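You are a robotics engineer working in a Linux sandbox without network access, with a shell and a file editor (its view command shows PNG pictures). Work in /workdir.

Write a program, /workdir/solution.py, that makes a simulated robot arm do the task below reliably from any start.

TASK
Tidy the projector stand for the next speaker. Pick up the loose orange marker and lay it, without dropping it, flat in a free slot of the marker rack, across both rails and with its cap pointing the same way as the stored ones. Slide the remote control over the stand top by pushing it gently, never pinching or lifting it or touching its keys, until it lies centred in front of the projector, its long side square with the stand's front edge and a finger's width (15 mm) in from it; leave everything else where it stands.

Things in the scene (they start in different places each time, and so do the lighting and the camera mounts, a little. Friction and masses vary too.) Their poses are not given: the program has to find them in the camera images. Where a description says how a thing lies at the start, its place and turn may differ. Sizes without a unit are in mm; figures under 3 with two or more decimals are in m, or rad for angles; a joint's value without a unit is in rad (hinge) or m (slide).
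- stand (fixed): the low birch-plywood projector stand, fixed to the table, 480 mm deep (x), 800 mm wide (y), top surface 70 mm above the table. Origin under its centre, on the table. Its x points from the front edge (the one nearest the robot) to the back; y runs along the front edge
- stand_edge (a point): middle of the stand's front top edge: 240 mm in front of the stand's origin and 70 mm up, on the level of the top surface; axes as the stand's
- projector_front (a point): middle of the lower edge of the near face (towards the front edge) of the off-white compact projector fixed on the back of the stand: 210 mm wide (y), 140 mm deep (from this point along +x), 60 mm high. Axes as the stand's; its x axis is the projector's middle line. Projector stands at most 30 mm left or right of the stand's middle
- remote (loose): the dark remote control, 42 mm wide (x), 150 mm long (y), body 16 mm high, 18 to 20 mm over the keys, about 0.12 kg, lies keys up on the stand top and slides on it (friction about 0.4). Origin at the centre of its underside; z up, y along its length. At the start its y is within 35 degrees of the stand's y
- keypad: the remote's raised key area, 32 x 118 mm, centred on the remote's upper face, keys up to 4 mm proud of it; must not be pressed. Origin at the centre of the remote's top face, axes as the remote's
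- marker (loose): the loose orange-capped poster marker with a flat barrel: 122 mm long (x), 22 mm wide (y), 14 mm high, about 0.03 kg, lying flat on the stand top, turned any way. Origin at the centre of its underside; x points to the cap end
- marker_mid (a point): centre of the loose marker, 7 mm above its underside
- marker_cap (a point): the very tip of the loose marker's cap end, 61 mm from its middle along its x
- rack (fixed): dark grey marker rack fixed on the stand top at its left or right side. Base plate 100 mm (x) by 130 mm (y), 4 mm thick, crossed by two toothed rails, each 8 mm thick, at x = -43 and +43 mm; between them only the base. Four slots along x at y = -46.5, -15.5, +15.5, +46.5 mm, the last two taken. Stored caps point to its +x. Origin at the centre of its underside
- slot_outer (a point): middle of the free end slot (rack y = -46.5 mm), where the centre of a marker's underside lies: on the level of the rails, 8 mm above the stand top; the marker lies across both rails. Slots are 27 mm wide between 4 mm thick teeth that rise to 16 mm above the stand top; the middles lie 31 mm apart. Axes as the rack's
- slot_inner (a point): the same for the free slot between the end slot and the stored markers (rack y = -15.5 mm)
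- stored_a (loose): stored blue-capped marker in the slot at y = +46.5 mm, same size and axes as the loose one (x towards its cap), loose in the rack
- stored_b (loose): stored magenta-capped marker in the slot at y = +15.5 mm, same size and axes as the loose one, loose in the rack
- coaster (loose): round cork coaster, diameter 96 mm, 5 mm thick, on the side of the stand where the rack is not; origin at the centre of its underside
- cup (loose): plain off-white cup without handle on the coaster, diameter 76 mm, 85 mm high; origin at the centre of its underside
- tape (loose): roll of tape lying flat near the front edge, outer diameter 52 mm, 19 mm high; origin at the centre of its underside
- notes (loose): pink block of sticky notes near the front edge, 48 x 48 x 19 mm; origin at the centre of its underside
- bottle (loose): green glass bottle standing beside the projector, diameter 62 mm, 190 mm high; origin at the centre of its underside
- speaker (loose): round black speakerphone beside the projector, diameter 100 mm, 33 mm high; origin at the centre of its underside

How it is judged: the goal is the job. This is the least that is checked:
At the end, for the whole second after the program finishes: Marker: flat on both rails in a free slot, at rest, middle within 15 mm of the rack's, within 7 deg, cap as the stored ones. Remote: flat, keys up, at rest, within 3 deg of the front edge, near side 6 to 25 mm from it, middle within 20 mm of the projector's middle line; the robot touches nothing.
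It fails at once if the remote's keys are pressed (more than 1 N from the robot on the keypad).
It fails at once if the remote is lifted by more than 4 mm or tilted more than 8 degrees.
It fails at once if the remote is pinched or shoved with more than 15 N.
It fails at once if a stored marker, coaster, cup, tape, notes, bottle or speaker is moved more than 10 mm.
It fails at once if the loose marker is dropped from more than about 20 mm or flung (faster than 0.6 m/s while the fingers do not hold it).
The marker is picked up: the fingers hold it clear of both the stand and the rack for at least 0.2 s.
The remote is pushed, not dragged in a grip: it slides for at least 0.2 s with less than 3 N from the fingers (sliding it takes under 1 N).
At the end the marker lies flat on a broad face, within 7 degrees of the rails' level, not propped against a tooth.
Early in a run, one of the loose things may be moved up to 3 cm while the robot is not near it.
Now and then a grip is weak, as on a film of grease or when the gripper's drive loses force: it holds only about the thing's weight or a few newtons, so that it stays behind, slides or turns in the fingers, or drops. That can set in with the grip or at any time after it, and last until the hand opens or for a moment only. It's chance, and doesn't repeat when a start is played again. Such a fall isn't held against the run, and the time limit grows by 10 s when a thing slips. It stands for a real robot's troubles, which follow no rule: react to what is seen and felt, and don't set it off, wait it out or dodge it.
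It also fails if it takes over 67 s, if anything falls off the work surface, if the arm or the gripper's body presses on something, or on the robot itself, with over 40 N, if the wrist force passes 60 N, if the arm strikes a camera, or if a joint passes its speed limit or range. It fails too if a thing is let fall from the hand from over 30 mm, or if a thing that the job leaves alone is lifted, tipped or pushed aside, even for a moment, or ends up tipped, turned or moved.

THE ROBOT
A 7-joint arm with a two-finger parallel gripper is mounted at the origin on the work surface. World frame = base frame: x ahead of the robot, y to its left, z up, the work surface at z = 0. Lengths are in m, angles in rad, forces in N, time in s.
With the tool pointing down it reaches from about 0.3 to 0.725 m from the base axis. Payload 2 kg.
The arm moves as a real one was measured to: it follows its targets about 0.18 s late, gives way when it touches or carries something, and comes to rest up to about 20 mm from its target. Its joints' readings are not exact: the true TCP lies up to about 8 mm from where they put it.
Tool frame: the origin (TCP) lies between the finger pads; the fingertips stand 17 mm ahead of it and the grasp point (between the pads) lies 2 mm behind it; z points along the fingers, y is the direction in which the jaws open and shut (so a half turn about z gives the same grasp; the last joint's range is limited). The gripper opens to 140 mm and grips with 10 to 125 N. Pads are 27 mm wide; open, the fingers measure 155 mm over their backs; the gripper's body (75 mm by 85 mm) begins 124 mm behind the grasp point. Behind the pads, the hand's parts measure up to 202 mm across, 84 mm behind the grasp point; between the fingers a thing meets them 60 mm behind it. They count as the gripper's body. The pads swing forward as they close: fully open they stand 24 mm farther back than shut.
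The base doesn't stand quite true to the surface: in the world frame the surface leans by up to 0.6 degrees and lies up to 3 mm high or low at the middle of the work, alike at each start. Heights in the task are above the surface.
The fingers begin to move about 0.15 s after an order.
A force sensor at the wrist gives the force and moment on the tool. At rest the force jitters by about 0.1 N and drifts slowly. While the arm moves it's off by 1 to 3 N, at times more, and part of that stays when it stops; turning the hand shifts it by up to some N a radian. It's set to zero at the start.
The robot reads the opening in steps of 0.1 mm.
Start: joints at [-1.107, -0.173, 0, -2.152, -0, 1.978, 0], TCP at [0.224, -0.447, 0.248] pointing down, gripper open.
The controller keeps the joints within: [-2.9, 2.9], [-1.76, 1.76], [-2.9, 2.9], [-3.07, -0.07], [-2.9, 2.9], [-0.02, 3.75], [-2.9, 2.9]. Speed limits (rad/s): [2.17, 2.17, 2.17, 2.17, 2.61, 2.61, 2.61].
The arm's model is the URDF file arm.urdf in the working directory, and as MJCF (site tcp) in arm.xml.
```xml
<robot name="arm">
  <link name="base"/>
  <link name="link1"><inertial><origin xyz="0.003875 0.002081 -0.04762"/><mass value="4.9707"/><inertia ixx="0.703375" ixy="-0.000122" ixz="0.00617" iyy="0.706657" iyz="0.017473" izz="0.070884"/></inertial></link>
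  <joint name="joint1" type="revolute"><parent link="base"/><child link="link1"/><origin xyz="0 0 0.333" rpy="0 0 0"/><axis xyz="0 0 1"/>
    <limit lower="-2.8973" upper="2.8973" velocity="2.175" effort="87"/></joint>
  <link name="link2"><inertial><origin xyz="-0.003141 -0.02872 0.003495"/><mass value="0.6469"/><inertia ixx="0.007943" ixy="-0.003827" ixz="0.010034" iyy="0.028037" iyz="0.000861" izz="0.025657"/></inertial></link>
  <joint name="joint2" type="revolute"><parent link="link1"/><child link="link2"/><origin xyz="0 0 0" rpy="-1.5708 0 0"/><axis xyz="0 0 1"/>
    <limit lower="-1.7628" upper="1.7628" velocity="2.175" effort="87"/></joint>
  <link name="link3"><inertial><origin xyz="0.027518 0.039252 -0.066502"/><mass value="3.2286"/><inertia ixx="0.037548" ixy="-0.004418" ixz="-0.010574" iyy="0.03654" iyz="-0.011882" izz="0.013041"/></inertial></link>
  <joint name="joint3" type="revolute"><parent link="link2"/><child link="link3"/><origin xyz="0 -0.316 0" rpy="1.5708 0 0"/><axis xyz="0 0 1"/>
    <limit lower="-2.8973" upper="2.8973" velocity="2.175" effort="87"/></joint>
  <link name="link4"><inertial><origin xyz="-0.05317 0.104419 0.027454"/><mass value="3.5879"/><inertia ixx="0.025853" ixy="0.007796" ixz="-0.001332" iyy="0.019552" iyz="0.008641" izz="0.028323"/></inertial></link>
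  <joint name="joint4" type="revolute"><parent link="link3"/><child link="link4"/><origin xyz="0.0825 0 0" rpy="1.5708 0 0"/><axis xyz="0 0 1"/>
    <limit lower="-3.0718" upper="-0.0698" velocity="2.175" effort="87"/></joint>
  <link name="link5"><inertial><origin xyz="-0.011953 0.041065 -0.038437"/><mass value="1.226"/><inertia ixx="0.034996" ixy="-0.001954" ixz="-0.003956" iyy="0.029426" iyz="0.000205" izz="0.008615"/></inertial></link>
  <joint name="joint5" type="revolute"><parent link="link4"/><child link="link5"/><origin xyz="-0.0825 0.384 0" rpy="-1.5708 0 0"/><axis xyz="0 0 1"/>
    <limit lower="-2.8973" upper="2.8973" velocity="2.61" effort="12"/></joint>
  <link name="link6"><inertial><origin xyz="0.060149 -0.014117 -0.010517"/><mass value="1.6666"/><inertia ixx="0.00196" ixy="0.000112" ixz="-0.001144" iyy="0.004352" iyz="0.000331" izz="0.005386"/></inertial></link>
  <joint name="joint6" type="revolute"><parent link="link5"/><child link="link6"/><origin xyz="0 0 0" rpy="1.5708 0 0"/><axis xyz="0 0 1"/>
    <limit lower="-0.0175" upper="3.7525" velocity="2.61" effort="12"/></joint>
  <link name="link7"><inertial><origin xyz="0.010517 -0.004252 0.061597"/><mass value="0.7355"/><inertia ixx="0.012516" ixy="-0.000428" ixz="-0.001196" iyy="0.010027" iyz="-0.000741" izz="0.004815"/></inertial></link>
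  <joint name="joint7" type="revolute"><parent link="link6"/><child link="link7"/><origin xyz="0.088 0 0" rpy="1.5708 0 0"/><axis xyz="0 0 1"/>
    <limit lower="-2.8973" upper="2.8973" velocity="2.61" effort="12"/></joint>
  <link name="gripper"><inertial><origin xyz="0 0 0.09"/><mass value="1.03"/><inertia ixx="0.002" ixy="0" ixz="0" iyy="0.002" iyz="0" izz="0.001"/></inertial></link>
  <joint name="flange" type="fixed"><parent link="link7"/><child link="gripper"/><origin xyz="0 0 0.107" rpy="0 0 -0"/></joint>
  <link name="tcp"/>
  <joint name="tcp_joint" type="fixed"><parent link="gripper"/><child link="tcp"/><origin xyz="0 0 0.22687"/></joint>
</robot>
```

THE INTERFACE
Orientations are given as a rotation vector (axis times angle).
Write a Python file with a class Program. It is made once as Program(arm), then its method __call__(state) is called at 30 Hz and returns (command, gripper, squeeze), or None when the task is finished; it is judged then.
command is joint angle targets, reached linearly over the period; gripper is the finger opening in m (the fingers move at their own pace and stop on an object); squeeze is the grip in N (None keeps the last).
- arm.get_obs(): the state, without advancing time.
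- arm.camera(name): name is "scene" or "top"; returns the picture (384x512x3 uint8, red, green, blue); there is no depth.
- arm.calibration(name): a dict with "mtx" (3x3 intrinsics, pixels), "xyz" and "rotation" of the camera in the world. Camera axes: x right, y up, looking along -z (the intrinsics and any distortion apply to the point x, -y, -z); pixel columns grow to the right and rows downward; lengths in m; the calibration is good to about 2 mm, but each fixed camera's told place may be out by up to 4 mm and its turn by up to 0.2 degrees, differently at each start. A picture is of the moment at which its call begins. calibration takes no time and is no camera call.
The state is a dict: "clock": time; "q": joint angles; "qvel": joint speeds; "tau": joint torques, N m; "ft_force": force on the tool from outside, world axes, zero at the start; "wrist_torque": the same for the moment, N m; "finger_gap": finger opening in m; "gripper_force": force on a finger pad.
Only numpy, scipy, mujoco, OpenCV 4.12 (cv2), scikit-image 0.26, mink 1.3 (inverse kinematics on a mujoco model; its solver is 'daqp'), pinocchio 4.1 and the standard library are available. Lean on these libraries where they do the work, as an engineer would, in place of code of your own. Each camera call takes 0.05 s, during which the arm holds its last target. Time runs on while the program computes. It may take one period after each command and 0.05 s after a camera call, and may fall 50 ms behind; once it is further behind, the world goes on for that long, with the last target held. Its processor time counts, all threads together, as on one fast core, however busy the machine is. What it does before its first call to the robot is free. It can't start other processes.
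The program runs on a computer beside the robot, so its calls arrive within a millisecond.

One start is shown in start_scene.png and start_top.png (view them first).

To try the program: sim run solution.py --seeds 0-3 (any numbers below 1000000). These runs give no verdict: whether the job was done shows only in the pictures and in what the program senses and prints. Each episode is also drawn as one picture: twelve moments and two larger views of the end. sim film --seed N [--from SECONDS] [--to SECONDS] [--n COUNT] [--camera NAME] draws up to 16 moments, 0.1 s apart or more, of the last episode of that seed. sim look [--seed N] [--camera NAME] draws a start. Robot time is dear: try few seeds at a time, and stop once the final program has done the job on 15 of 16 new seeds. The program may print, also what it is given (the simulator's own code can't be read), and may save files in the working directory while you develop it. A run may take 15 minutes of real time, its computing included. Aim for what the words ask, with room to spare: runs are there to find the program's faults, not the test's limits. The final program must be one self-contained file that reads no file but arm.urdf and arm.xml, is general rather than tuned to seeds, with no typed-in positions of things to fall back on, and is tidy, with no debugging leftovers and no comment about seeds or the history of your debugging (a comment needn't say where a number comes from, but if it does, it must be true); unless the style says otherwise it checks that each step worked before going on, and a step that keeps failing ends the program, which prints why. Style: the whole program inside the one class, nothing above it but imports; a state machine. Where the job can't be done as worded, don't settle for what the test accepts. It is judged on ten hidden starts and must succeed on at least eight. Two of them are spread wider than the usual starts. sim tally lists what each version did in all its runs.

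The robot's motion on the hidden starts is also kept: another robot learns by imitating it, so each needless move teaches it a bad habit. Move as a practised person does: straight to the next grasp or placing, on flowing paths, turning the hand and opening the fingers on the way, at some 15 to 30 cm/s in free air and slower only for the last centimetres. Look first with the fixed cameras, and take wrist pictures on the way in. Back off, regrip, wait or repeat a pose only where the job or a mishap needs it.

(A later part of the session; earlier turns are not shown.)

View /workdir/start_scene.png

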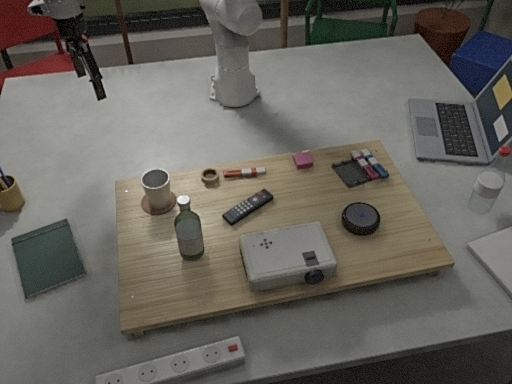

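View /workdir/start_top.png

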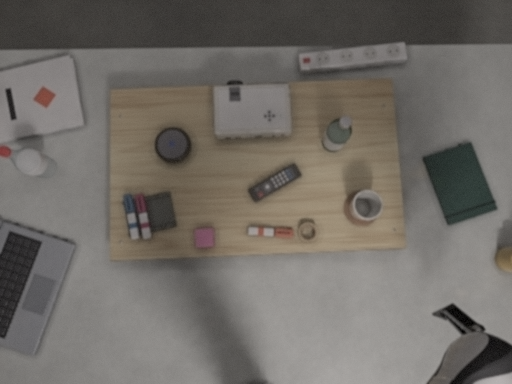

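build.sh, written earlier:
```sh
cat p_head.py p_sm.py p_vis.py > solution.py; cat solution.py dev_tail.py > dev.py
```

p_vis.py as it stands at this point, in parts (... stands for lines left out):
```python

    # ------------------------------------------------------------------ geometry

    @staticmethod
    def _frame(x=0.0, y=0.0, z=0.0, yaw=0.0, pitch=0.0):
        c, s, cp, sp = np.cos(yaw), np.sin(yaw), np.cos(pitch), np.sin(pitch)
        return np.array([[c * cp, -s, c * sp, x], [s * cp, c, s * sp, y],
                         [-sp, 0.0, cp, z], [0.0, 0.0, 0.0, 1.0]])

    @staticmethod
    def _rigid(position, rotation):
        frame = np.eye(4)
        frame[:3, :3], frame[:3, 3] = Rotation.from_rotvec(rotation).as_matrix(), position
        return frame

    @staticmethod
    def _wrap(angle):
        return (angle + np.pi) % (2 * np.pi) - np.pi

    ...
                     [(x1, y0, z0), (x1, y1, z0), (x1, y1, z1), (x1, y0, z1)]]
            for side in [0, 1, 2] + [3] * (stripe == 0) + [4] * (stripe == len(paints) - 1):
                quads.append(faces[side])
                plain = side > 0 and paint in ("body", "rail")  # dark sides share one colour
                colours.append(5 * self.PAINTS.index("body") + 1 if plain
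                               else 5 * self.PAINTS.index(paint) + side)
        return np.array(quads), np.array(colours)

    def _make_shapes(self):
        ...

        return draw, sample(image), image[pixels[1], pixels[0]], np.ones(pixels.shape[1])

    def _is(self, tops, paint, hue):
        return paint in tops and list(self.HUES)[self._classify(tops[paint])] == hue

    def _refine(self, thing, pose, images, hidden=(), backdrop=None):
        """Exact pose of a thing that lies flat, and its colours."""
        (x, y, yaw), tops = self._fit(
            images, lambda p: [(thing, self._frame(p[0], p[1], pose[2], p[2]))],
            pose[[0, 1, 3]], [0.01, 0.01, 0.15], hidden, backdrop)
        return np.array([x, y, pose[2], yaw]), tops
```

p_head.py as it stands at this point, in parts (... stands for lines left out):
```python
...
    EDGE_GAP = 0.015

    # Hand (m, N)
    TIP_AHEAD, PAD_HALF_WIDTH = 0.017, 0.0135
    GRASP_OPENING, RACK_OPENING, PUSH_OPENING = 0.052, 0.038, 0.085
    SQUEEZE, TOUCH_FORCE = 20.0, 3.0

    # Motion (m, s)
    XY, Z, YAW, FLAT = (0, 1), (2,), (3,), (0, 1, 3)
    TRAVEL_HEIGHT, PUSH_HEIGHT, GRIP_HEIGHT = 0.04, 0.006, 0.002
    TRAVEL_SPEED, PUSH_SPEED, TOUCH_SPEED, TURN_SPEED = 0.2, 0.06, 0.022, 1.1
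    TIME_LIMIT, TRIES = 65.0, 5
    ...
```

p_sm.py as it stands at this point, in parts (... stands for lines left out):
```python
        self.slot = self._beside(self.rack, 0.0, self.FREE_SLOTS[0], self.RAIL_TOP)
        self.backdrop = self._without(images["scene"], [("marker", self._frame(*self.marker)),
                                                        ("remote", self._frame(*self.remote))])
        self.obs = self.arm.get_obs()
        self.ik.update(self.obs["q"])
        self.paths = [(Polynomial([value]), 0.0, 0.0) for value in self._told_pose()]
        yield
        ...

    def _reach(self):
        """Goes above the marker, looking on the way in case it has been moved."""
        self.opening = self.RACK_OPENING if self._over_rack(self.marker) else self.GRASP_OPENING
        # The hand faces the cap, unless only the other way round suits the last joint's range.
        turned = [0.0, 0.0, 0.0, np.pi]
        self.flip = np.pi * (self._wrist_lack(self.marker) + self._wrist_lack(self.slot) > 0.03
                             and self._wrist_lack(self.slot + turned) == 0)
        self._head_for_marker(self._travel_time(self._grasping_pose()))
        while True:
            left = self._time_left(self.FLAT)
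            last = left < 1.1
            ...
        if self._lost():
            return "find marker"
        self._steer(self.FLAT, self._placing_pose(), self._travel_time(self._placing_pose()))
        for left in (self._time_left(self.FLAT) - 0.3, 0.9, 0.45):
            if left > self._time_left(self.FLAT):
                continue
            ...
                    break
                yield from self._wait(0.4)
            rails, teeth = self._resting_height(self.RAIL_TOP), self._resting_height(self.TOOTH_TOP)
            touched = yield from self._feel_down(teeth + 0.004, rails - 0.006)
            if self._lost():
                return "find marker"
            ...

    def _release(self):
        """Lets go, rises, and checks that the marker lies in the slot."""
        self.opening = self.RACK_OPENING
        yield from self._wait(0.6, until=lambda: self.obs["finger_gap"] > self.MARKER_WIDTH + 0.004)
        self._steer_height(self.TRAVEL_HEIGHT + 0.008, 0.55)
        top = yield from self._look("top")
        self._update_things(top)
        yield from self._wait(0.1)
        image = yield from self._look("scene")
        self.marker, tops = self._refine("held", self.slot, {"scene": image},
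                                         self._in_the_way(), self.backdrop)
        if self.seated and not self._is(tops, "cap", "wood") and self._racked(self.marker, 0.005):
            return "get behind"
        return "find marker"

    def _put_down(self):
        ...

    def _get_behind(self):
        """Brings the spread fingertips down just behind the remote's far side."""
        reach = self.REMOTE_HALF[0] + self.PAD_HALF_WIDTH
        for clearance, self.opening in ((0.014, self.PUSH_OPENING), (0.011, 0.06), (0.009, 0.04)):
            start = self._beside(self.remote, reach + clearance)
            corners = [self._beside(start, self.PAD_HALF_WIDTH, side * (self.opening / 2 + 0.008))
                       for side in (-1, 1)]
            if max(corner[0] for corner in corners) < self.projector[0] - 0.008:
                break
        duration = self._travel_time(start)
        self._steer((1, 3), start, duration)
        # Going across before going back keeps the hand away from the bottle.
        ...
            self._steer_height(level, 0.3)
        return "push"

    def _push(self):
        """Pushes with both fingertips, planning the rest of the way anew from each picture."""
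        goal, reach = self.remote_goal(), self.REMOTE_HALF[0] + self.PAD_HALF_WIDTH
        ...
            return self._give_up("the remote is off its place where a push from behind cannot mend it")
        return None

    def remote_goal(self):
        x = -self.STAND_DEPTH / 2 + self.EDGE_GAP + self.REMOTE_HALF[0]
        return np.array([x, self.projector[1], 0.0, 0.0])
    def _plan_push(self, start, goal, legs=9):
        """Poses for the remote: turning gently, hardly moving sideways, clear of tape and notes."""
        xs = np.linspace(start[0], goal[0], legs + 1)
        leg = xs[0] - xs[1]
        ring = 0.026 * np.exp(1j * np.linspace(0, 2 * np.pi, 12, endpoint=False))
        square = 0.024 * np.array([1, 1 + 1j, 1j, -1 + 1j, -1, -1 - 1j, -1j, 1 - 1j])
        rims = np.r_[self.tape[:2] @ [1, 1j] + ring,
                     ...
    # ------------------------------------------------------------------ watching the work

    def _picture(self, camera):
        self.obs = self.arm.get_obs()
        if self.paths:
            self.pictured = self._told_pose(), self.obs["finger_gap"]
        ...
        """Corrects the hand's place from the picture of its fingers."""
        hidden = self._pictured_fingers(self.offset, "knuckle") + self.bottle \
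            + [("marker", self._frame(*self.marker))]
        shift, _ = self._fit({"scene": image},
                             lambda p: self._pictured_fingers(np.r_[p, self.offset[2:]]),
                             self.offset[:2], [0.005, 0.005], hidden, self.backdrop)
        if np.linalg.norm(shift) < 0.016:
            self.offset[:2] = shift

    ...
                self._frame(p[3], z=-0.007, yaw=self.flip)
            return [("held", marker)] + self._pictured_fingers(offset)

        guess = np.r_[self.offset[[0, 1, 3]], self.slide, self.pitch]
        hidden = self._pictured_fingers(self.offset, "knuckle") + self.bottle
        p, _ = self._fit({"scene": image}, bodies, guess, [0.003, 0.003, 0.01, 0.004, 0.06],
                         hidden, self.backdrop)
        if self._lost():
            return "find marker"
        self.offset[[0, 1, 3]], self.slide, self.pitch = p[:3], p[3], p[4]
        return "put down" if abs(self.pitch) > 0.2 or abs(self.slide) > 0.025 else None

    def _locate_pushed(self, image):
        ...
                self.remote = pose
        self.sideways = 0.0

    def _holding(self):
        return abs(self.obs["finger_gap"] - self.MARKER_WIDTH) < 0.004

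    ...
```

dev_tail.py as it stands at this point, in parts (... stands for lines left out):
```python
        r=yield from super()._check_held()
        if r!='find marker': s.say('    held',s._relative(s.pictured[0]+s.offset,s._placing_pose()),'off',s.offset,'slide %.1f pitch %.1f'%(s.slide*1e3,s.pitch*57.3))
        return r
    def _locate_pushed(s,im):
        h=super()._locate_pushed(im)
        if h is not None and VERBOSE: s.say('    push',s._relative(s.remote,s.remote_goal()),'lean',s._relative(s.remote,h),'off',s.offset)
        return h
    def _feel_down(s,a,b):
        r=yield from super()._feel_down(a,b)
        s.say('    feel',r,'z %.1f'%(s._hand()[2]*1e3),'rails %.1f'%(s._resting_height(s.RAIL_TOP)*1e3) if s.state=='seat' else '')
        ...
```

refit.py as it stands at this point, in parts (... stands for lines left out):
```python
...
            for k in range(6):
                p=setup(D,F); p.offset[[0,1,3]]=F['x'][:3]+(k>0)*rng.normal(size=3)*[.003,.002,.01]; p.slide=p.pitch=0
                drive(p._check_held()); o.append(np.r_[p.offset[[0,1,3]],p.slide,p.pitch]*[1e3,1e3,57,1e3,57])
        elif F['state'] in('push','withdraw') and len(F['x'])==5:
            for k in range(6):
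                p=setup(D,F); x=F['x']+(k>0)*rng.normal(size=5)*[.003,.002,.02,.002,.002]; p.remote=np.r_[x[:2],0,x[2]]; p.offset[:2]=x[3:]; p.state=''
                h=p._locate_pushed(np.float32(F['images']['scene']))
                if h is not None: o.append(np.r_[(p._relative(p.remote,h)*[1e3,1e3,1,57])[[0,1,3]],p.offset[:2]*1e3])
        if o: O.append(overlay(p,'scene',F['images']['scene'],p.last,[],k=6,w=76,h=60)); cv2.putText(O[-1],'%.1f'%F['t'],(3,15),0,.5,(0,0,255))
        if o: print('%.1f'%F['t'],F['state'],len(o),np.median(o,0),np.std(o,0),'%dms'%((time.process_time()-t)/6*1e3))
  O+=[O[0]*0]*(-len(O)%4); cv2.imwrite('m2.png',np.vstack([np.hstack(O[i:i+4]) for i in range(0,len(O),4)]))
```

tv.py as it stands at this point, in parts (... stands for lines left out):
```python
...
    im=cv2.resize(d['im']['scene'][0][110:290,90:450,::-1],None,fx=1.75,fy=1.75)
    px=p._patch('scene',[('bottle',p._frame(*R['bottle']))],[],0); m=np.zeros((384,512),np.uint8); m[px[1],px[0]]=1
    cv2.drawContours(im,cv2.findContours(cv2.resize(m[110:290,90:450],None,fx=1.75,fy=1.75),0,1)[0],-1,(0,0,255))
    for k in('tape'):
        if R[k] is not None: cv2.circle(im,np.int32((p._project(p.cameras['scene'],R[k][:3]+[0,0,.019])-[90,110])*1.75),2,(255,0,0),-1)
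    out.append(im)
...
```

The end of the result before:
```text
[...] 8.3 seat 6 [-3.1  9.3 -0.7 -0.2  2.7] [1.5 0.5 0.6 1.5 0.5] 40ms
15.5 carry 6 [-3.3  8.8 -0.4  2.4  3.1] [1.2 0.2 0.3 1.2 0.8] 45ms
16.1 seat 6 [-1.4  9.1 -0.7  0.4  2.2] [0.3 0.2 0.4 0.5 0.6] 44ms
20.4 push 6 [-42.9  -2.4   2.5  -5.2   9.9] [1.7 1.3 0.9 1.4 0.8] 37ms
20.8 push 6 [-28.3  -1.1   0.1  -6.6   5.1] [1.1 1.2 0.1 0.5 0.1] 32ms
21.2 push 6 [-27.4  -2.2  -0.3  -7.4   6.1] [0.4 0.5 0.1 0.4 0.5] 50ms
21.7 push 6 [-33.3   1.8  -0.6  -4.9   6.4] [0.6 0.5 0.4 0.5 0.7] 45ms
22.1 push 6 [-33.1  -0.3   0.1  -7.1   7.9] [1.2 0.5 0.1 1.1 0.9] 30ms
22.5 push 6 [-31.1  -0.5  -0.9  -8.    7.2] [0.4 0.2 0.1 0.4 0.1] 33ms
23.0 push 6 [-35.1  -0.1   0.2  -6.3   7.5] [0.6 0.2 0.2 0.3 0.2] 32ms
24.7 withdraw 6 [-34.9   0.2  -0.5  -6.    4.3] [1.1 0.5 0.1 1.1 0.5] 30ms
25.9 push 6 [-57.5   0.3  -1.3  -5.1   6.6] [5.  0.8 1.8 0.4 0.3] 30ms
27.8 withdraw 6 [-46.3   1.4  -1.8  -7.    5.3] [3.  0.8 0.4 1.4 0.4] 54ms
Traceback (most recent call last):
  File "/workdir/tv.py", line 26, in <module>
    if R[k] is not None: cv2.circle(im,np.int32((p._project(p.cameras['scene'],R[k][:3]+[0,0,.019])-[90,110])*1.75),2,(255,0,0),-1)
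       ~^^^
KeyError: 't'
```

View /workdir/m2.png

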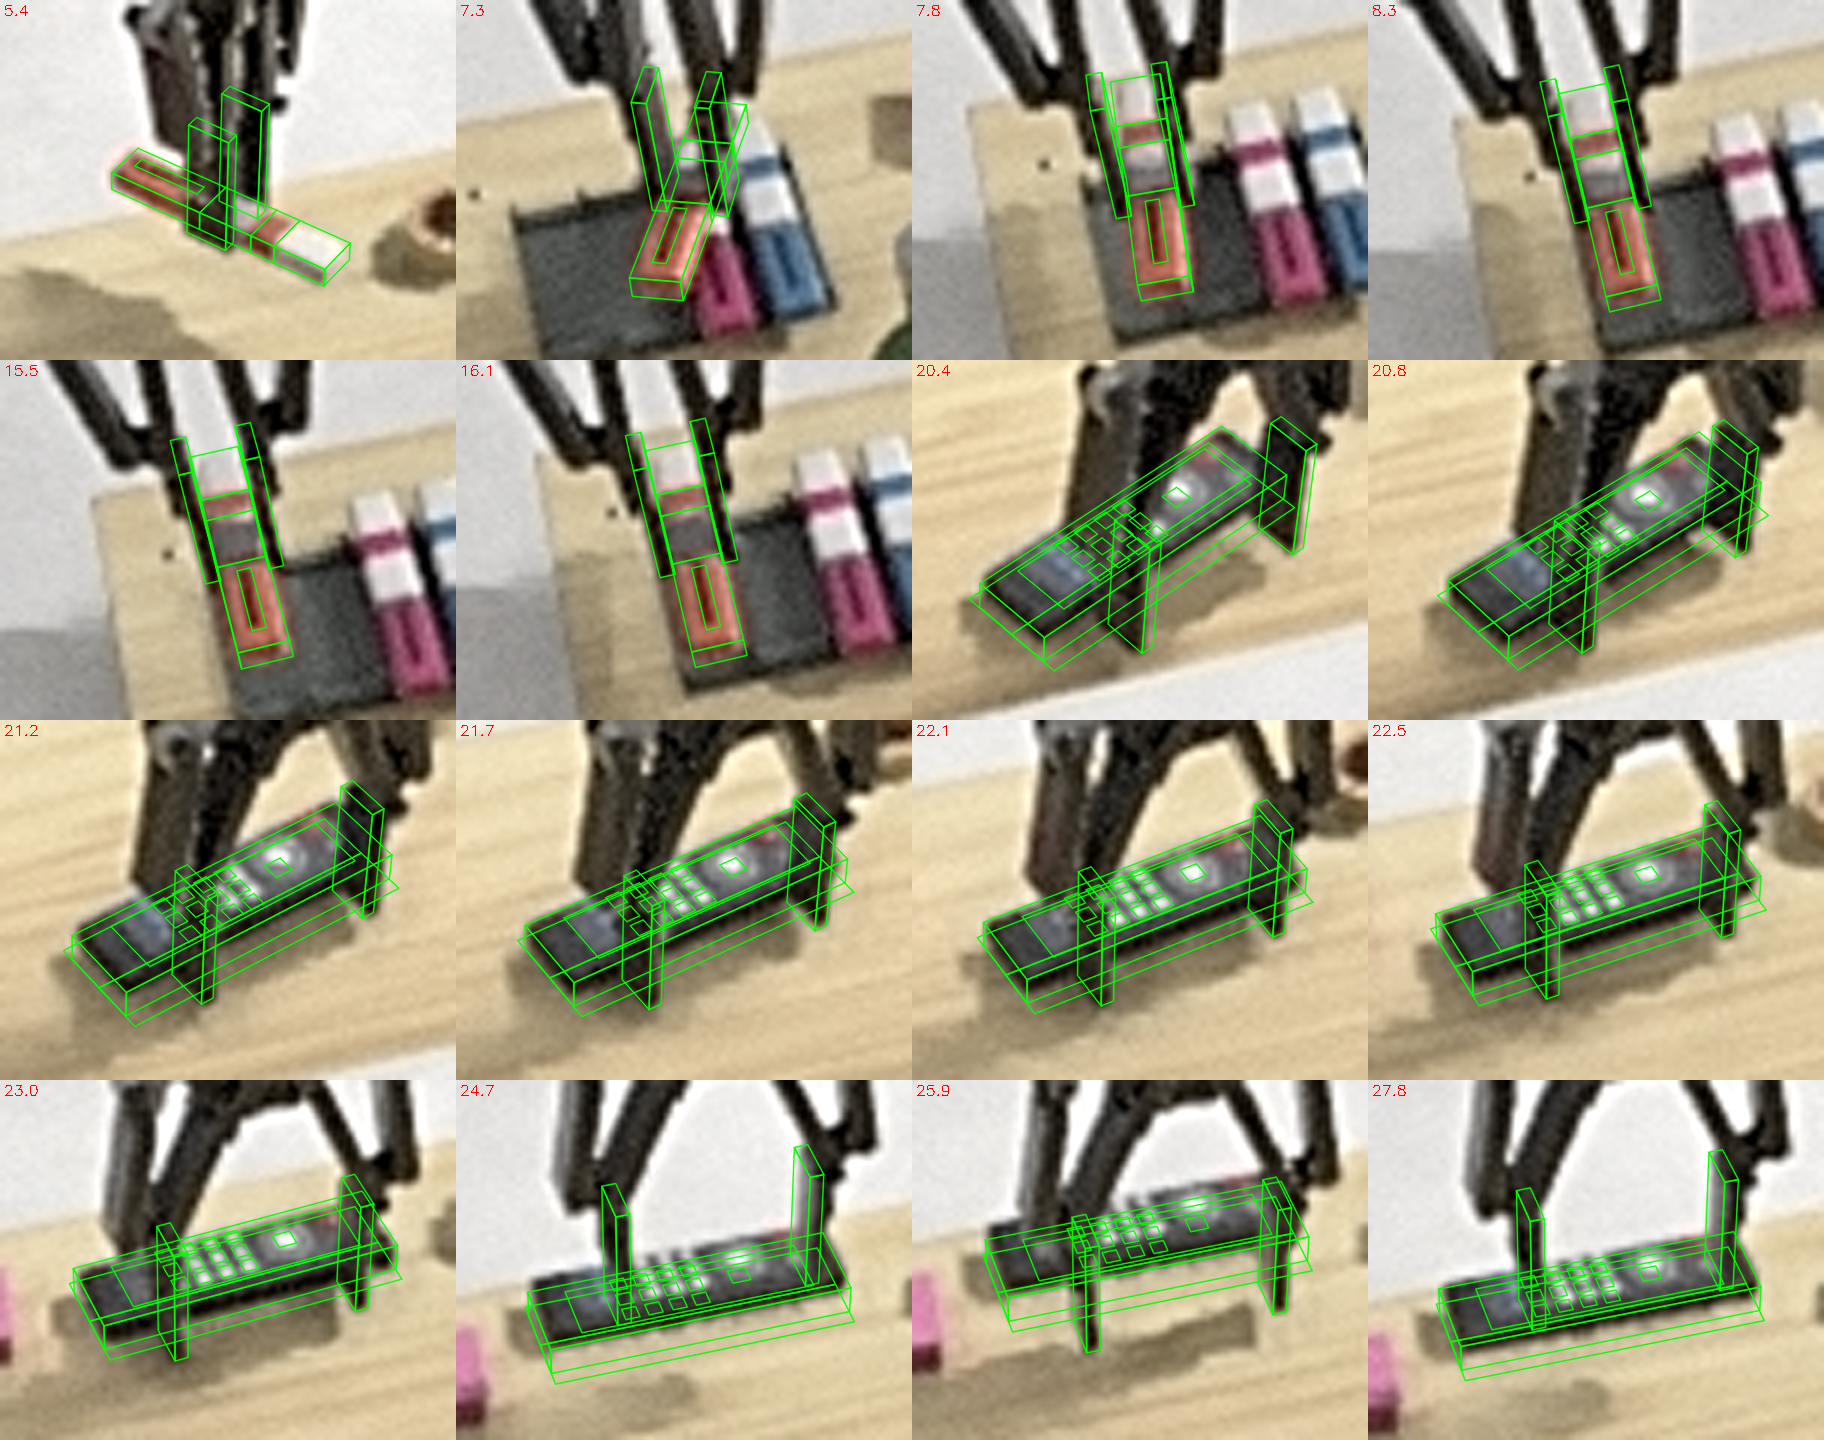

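```bash
cd /workdir; cat > ed.py <<'E'
class Ed:
    def __init__(s,f): s.f=f; s.s=open(f).read()
    def rep(s,a,b):
        assert s.s.count(a)==1,(s.s.count(a),a); s.s=s.s.replace(a,b)
    def cut(s,a,b,new):
        i=s.s.index(a); j=s.s.index(b,i); s.s=s.s[:i]+new+s.s[j:]
    def save(s): open(s.f,'w').write(s.s)
E
python - <<'E'
from ed import Ed
v=Ed('p_vis.py')
v.rep('''    def _is(self''','''    def _snap(self, image, bodies, hidden, reach):
        """Shift (x, y) that best fits the bodies, in their usual tones, to the scene picture."""
        pixels = self._patch("scene", bodies, hidden, 2)
        cover, clear = self._render("scene", bodies, np.float32(pixels), 1.0)
        tones = np.array([[top] + 4 * [0.25] for top in self.PAINTS.values()]).ravel()
        drawing = tones @ cover + clear
        drawing -= drawing.mean()
        shifts = np.mgrid[-reach:reach + 1, -reach:reach + 1].reshape(2, -1)
        light = cv2.GaussianBlur(image @ self.BRIGHTNESS, (0, 0), 0.8)
        seen = light.take([1, light.shape[1]] @ shifts[:, :, None].swapaxes(0, 1)
                          + [1, light.shape[1]] @ pixels[:2], mode="clip")
        best = shifts[:, np.argmax(seen @ drawing / (seen.std(1) + 1e-6))]
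        corners = bodies[0][1][:3, 3] + [[0, 0, 0], [0.01, 0, 0], [0, 0.01, 0]]
        origin, *steps = self._project(self.cameras["scene"], corners)
        return np.linalg.solve((steps - origin).T / 0.01, best)

    def _is(self''')
v.s=v.s.replace("self.PAINTS.index(","list(self.PAINTS).index(")
v.rep('''                plain = side > 0 and paint in ("body", "rail")  # dark sides share one colour
                colours.append(5 * list(self.PAINTS).index("body") + 1 if plain
                               else 5 * list(self.PAINTS).index(paint) + side)
''','''                shared = side > 0 and paint in ("body", "rail")  # dark sides have one colour
                colours.append(5 * list(self.PAINTS).index("body" if shared else paint)
                               + (1 if shared else side))
''')
v.save()
h=Ed('p_head.py')
h.cut('    PAINTS =','    SHARPNESS','''    # Paints, with their usual brightness beside the wood's
    PAINTS = {"cap": 0.8, "barrel": 1.3, "band": 0.8, "tail": 1.3, "clip": 0.5, "body": 0.5,
              "keypad": 0.6, "keys": 1.4, "dial": 1.6, "rail": 0.5, "finger": 0.25,
              "shade": 1.0, "shadow": 0.9}
''')
h.rep('0.052, 0.038, 0.085','0.052, 0.038, 0.1'); h.rep('0.04, 0.006, 0.002','0.042, 0.006, 0.002'); h.rep('0.017, 0.0135','0.017, 0.012')
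h.save()
s=Ed('p_sm.py')
s.rep('''        self.obs = self.arm.get_obs()
        self.ik.update''','''        clutter = self._cell_position(np.argwhere(self._classify(self._plan_view("top", top, 0.0)) > 0))
        self.clutter = clutter[self._distances(clutter, self.remote, self.REMOTE_HALF) > 0.012]
        self.obs = self.arm.get_obs()
        self.ik.update''')
s.rep("(self._time_left(self.FLAT) - 0.3, 0.9, 0.45)","(self._time_left(self.FLAT) - 0.25, 0.45)")
s.rep("teeth + 0.004, rails - 0.006)","teeth + 0.004, self.RAIL_TOP + self.sink - 0.006)")
s.cut('        self.opening = self.RACK_OPENING\n        yield from self._wait(0.6, until','        self.marker, tops = self._refine("held"','''        self.opening = self.RACK_OPENING
        self._update_remote((yield from self._look("top")))
        yield from self._wait(0.6, until=lambda: self.obs["finger_gap"] > self.MARKER_WIDTH + 0.006)
        self._steer_height(self.TRAVEL_HEIGHT + 0.006, 0.6)
        yield from self._wait(0.05)
        image = yield from self._look("scene")
''')
s.rep('''self._racked(self.marker, 0.005):
''','''self._racked(self.marker, 0.005):
            yield from self._wait(0.08)
''')
s.cut('        reach = self.REMOTE_HALF[0] + self.PAD_HALF_WIDTH\n        for clearance','        duration = self._travel_time(start)','''        start, self.opening = self._choose_stance()
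''')
s.cut('    def _push(self)','    def remote_goal','''    def _choose_stance(self):
        """Hand pose and opening behind the remote: the widest that keeps clear of other things."""
        def clearance(stance):
            pose, opening = stance
            fingers = min(self._distances(self.clutter, self._beside(pose, 0.0, side * (opening / 2 + 0.004)),
                                          (self.PAD_HALF_WIDTH, 0.01)).min(initial=1.0) for side in (-1, 1))
            bottle = self._distances(self.bottle[0][1][:2, 3], pose, (0.038, 0.062 + 0.28 * opening))
            return min(fingers, bottle - 0.036, 0.01)

        inwards = -np.sign(self.remote[1])
        stances = [(self._beside(self.remote, self.REACH + room, inwards * aside), opening)
                   for room, aside, opening in ((0.014, 0.0, self.PUSH_OPENING), (0.012, 0.0, 0.07),
                                                (0.012, 0.015, 0.07), (0.009, 0.0, 0.04))]
        return max(stances, key=clearance)

    def _push(self):
        """Pushes with both fingertips, planning the rest of the way anew from each picture."""
        goal, start = self.remote_goal(), self.remote
        lean = np.array([-self.REACH, self._relative(start, self._reference())[1]])
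        stopped = False
        for _ in range(25):
            image = yield from self._look("scene")
            hand = self.pictured[0] + self.offset
            if self._relative(self.remote, hand)[0] > lean[0]:
                self.remote = self._beside(hand * [1, 1, 0, 1], *lean)
            if not self._track_remote(image):
                break
            if np.linalg.norm((self.remote - start)[:2]) > 0.005:  # it lies against the fingers
                lean += (0.8 if stopped else 0.5) * (self._relative(self.remote, hand)[:2] - lean)
            if stopped and self.remote[0] - goal[0] < 0.003:
                break
            yield
            route = self._plan_push(self._beside(self._reference(), *lean), goal)
            stopped = self._follow(np.array([self._beside(pose, *-lean) for pose in route]))
            yield from self._wait(self._time_left(self.FLAT) if stopped else 0.28, until=self._blocked)
            if self._blocked():
                break
        return "withdraw"

    def _follow(self, route):
        """Steers along the first part of a route towards the front edge; says if it ends there."""
        gone, horizon = route[0, 0] - route[:, 0], 0.75
        speed = -self._along(0, self._now(), 1)
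        step = horizon * (speed + self.PUSH_SPEED) / 2
        if gone[-1] < step + 0.004:
            duration = np.clip(2 * gone[-1] / max(speed, 0.04), 0.4, 1.4)
            self._steer(self.FLAT, route[-1], duration)
            return duration < 0.8
        before, after = (np.array([np.interp(distance, gone, axis) for axis in route.T])
                         for distance in (step - 0.004, step + 0.004))
        self._steer(self.FLAT, (before + after) / 2, horizon, (after - before) / 0.008 * self.PUSH_SPEED)
        return False

    def _blocked(self):
        return np.linalg.norm(self.obs["ft_force"] - self.calm) > 7.0

    def _withdraw(self):
        """Backs off the remote, rises, and checks where it lies."""
        self._steer(self.FLAT, self._beside(self._reference(), 0.025), 0.7)
        yield from self._wait(0.15)
        self._steer_height(self.TRAVEL_HEIGHT - 0.012, 0.6)
        yield from self._wait(0.65)
        image = yield from self._look("scene")
        if not self._track_remote(image):
            self.remote = self._search("remote", "scene", image)
            if self.remote is None or not self._track_remote(image):
                return self._give_up("the remote is not to be seen")
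        error = self._relative(self.remote, self.remote_goal())
        if error[0] > 0.006 or (error[0] > -0.003 and abs(error[3]) > 0.035):
            return "get behind"
        if error[0] < -0.007 or abs(error[1]) > 0.017 or abs(error[3]) > 0.045:
            return self._give_up("the remote is off its place where a push from behind cannot mend it")
        return None

''')
s.rep("        leg = xs[0] - xs[1]\n","        leg = max(xs[0] - xs[1], 1e-4)\n")
s.rep('''        guess = np.r_[self.offset[[0, 1, 3]], self.slide, self.pitch]
''','''        guess = np.r_[self.offset[[0, 1, 3]], self.slide / 2, self.pitch]
''')
s.rep("[0.003, 0.003, 0.01, 0.004, 0.06]","[0.003, 0.003, 0.01, 0.003, 0.04]")
s.rep("self.slide, self.pitch = p[:3], p[3], p[4]\n","self.slide = p[:3], p[3]\n        self.pitch = p[4] * (abs(p[4]) > 0.08)  # less is within the error of one camera\n")
s.cut('    def _locate_pushed','    def _holding','''    def _track_remote(self, image):
        """Finds the remote near its expected pose in a scene picture; says whether it did."""
        hidden = self._in_the_way()
        shift = self._snap(image, [("remote", self._frame(*self.remote))], hidden, 5)
        pose, tops = self._refine("remote", self.remote + [*shift, 0.0, 0.0], {"scene": image},
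                                  hidden, self.backdrop, 0.002)
        found = "keys" in tops and "body" in tops and tops["keys"].sum() > 1.15 * tops["body"].sum()
        if found:
            self.remote = pose
        return found

    def _update_remote(self, top):
        """The remote may have been moved since the survey."""
        rough = self._search("remote", "top", top)
        if rough is not None and np.linalg.norm((rough - self.remote)[:2]) < 0.06:
            self.remote, _ = self._refine("remote", rough, {"top": top})

''')
s.rep('''        shift, _ = self._fit({"scene": image},
                             lambda p: self._pictured_fingers(np.r_[p, self.offset[2:]]),
                             self.offset[:2], [0.005, 0.005], hidden, self.backdrop)
        if np.linalg.norm(shift) < 0.016:''','''        guess = self.offset[:2] + self._snap(image, self._pictured_fingers(self.offset), hidden, 4)
        shift, _ = self._fit({"scene": image},
                             lambda p: self._pictured_fingers(np.r_[p, self.offset[2:]]),
                             guess, [0.003, 0.003], hidden, self.backdrop)
        if np.linalg.norm(shift) < 0.018:''')
s.save()
v=Ed('p_vis.py')
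v.rep("def _refine(self, thing, pose, images, hidden=(), backdrop=None):","def _refine(self, thing, pose, images, hidden=(), backdrop=None, doubt=0.01):")
v.rep("[0.01, 0.01, 0.15], hidden","[doubt, doubt, 0.15], hidden")
v.rep('''    @staticmethod
    def _project(''','''    @staticmethod
    def _distances(points, pose, half_size):
        """From points (x, y) to a rectangle at the pose."""
        local = ((points - pose[:2]) @ [1, 1j]) * np.exp(-1j * pose[3])
        return np.hypot(np.maximum(np.abs(local.real) - half_size[0], 0),
                        np.maximum(np.abs(local.imag) - half_size[1], 0))

    @staticmethod
    def _project(''')
v.save()
h=Ed('p_head.py'); h.rep("    GRASP_OPENING,","    REACH = REMOTE_HALF[0] + PAD_HALF_WIDTH  # from the hand to the middle of the pushed remote\n    GRASP_OPENING,"); h.save()
d=Ed('dev_tail.py')
d.cut('    def _locate_pushed','    def _feel_down','''    def _track_remote(s,im):
        h=super()._track_remote(im)
        if VERBOSE or not h: s.say('    push',h,s._relative(s.remote,s.remote_goal()),'lean',s._relative(s.remote,s.pictured[0]+s.offset))
        return h
''');d.save()
r=Ed('refit.py')
r.cut("        elif F['state'] in('push'","        if o: O.app","""        elif F['state'] in('push','withdraw'):
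            for k in range(6):
                p=setup(D,F); x=F['x'][:3]+(k>0)*rng.normal(size=3)*[.004,.003,.03]; p.remote=np.r_[x[:2],0,x[2]]
                if p._track_remote(np.float32(F['images']['scene'])): o.append((p._relative(p.remote,p.pictured[0])*[1e3,1e3,1,57])[[0,1,3]])
""");r.save()
E
sed -i "s/for k in('tape'):/for k in('tape',):/" tv.py; sh build.sh; export OMP_NUM_THREADS=1; python refit.py; python tv.py
```

View /workdir/m2.png

```text
logs/r1799220659_5491.pkl
5.4 carry 6 [-10.    7.9  -1.5  -1.1   0. ] [0.9 0.9 0.2 1.3 0. ] 60ms
7.3 carry 6 [-1.4  8.4 -0.8  5.7  0. ] [0.4 0.1 0.2 0.4 0. ] 67ms
7.8 carry 6 [-2.   8.8 -0.1 -1.5  0. ] [0.7 0.2 0.3 0.5 0. ] 58ms
8.3 seat 6 [-3.3  9.2 -0.7 -0.3  0. ] [1.3 0.4 0.5 1.3 0. ] 64ms
15.5 carry 6 [-2.4  8.8 -0.4  1.7  0. ] [0.9 0.2 0.4 1.1 0. ] 66ms
16.1 seat 6 [-1.4  9.1 -0.7  0.3  0. ] [0.3 0.1 0.3 0.5 0. ] 64ms
21.2 push 6 [-36.7  10.1  -2.4] [0.7 0.2 0.2] 15ms
21.7 push 6 [-36.7   9.9  -1.7] [0.4 0.3 0.3] 16ms
22.1 push 6 [-38.1   9.8  -1.3] [0.1 0.1 0.1] 16ms
22.5 push 6 [-38.5   8.9  -2. ] [0.2 0.1 0.1] 27ms
23.0 push 6 [-40.2   8.4  -0.8] [0.4 0.  0.2] 19ms
24.7 withdraw 6 [-53.6   7.9  -2.5] [0.1 0.  0. ] 19ms
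25.9 push 6 [-69.5   8.3  -2.9] [0.1 0.1 0. ] 18ms
27.8 withdraw 6 [-54.    7.9  -2.8] [0. 0. 0.] 18ms
[-178.  142.    0.    0.] marker [-0.7 -0.1 -0.5] [-0.9 -0.2  1.7] 20ms remote [ 0.6 -2.9 -0.8] [2.2 0.  0.7] 17ms rack [-0.2  2.4  1.6] [-0.9 -1.2  0.1] 21ms
[-176.  -139.6    0.    -6.3] marker [-1.4 -0.6 -0.2] [-0.6 -0.6  0.5] 32ms remote [ 1.6 -2.6  2.4] [-0.1 -0.7  0.2] 25ms rack [0.2 0.2 0.6] [ 1.5 -1.   0. ] 28ms
[-196.  138.    0.    0.] marker [-0.2  0.8 -1.8] [-0.8  0.3 -0.5] 29ms remote [ 1.5  0.1 -1.8] [-2.1  0.7 -0.4] 20ms rack [ 2.8  1.9 -0.4] [ 1.2 -1.   0.5] 32ms
[-170. -142.    0.    0.] marker [-0.1  0.4  0.2] [-0.6 -0.7 -0.2] 15ms remote [ 0.1 -1.   2.6] [-1.7 -0.3  0.9] 12ms rack [0.8 2.4 1.4] [ 1.7 -0.9 -0.2] 21ms
[-181. -141.    0.    0.] marker [-0.7  0.1  0.4] [-1.8 -0.3 -0.2] 17ms remote [-0.2 -1.6  0.1] [ 0.6  0.5 -0.4] 19ms rack [-0.3 -2.5  3.9] [ 1.9 -0.8  0.1] 27ms
[-196.4  141.7    0.     8.1] marker [-0.8 -1.  -1.5] [-0.1 -0.9  0.7] 18ms remote [ 3.2 -4.  -0.1] [ 0.1 -0.5  0.3] 17ms rack [ 4.1 -0.2 -0.2] [-3.  -0.9  0.1] 18ms
[-185.4  142.4    0.    14. ] marker [ 0.4 -0.8  0.5] [-0.7 -0.1  0.3] 17ms remote [ 0.6 -0.6 -2.3] [ 0.6 -0.3 -0.2] 12ms rack [ 5.4  2.6 -2.2] [ 1.7 -1.7  0.7] 16ms
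[-184.  139.    0.    0.] marker [-0.9  0.7  1. ] [-0.4  0.3 -0.9] 20ms remote [ 0.  -1.5  0.8] [ 0.9 -0.1 -0.1] 12ms rack [ 2.4 -1.8 -1.5] [-1.5 -0.2  0.5] 20ms
[-185.  141.    0.    0.] marker [ 0.7 -0.1 -0.6] [-1.1  1.  -0.1] 15ms remote [-2.8 -3.2  0.3] [0.2 0.4 0.7] 11ms rack [1.  0.1 3.3] [ 3.3 -1.5 -0.6] 18ms
[-175.  -142.3    0.    -8.1] marker [-0.5  0.3  0.3] [-0.1 -0.8  1. ] 14ms remote [ 0.8 -0.8  0.6] [-2.  -0.4 -0.1] 10ms rack [-0.2  1.4  1. ] [ 2.3 -2.1 -0.6] 15ms
[-178.  137.    0.    0.] marker [0.6 0.1 0.7] [-0.1  0.7 -1.3] 15ms remote [ 1.2  0.9 -0.9] [-1.   0.7 -1. ] 14ms rack [1.  0.4 4.6] [ 2.8 -0.2  0.3] 20ms
[-172.3 -139.6    0.     4.8] marker [-0.6 -1.  -0.8] [-2.8  0.3  0.7] 17ms remote [-0.8 -1.6 -0.8] [-1.7 -1.  -0.5] 13ms rack [-2.  -0.9  2.7] [ 0.1 -1.  -0.3] 15ms
[-192.1 -144.4    0.   -11.3] marker [ 1.7 -1.2 -0. ] [ 0.4 -0.6 -0.5] 16ms remote [-0.3 -4.   1.7] [ 1.2 -0.2 -0.3] 16ms rack [-0.1 -0.6  0.3] [ 6.  -0.9 -0.2] 17ms
[-181.3 -139.8    0.     8.1] marker [ 0.  -0.1 -0.6] [-2.4  0.9 -0.7] 17ms remote [ 1.6  0.8 -0.9] [-1.3  0.2  0.5] 19ms rack [ 1.4 -3.4 -1.1] [ 0.4 -0.3 -0.2] 18ms
marker [-0.06 -0.09  0.    0.03] [0.87 1.04 0.   0.77]
remote [-0.38 -0.15  0.    0.02] [1.28 0.49 0.   0.52]
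rack [ 1.31 -0.96  0.    0.02] [2.11 0.49 0.   0.38]
```

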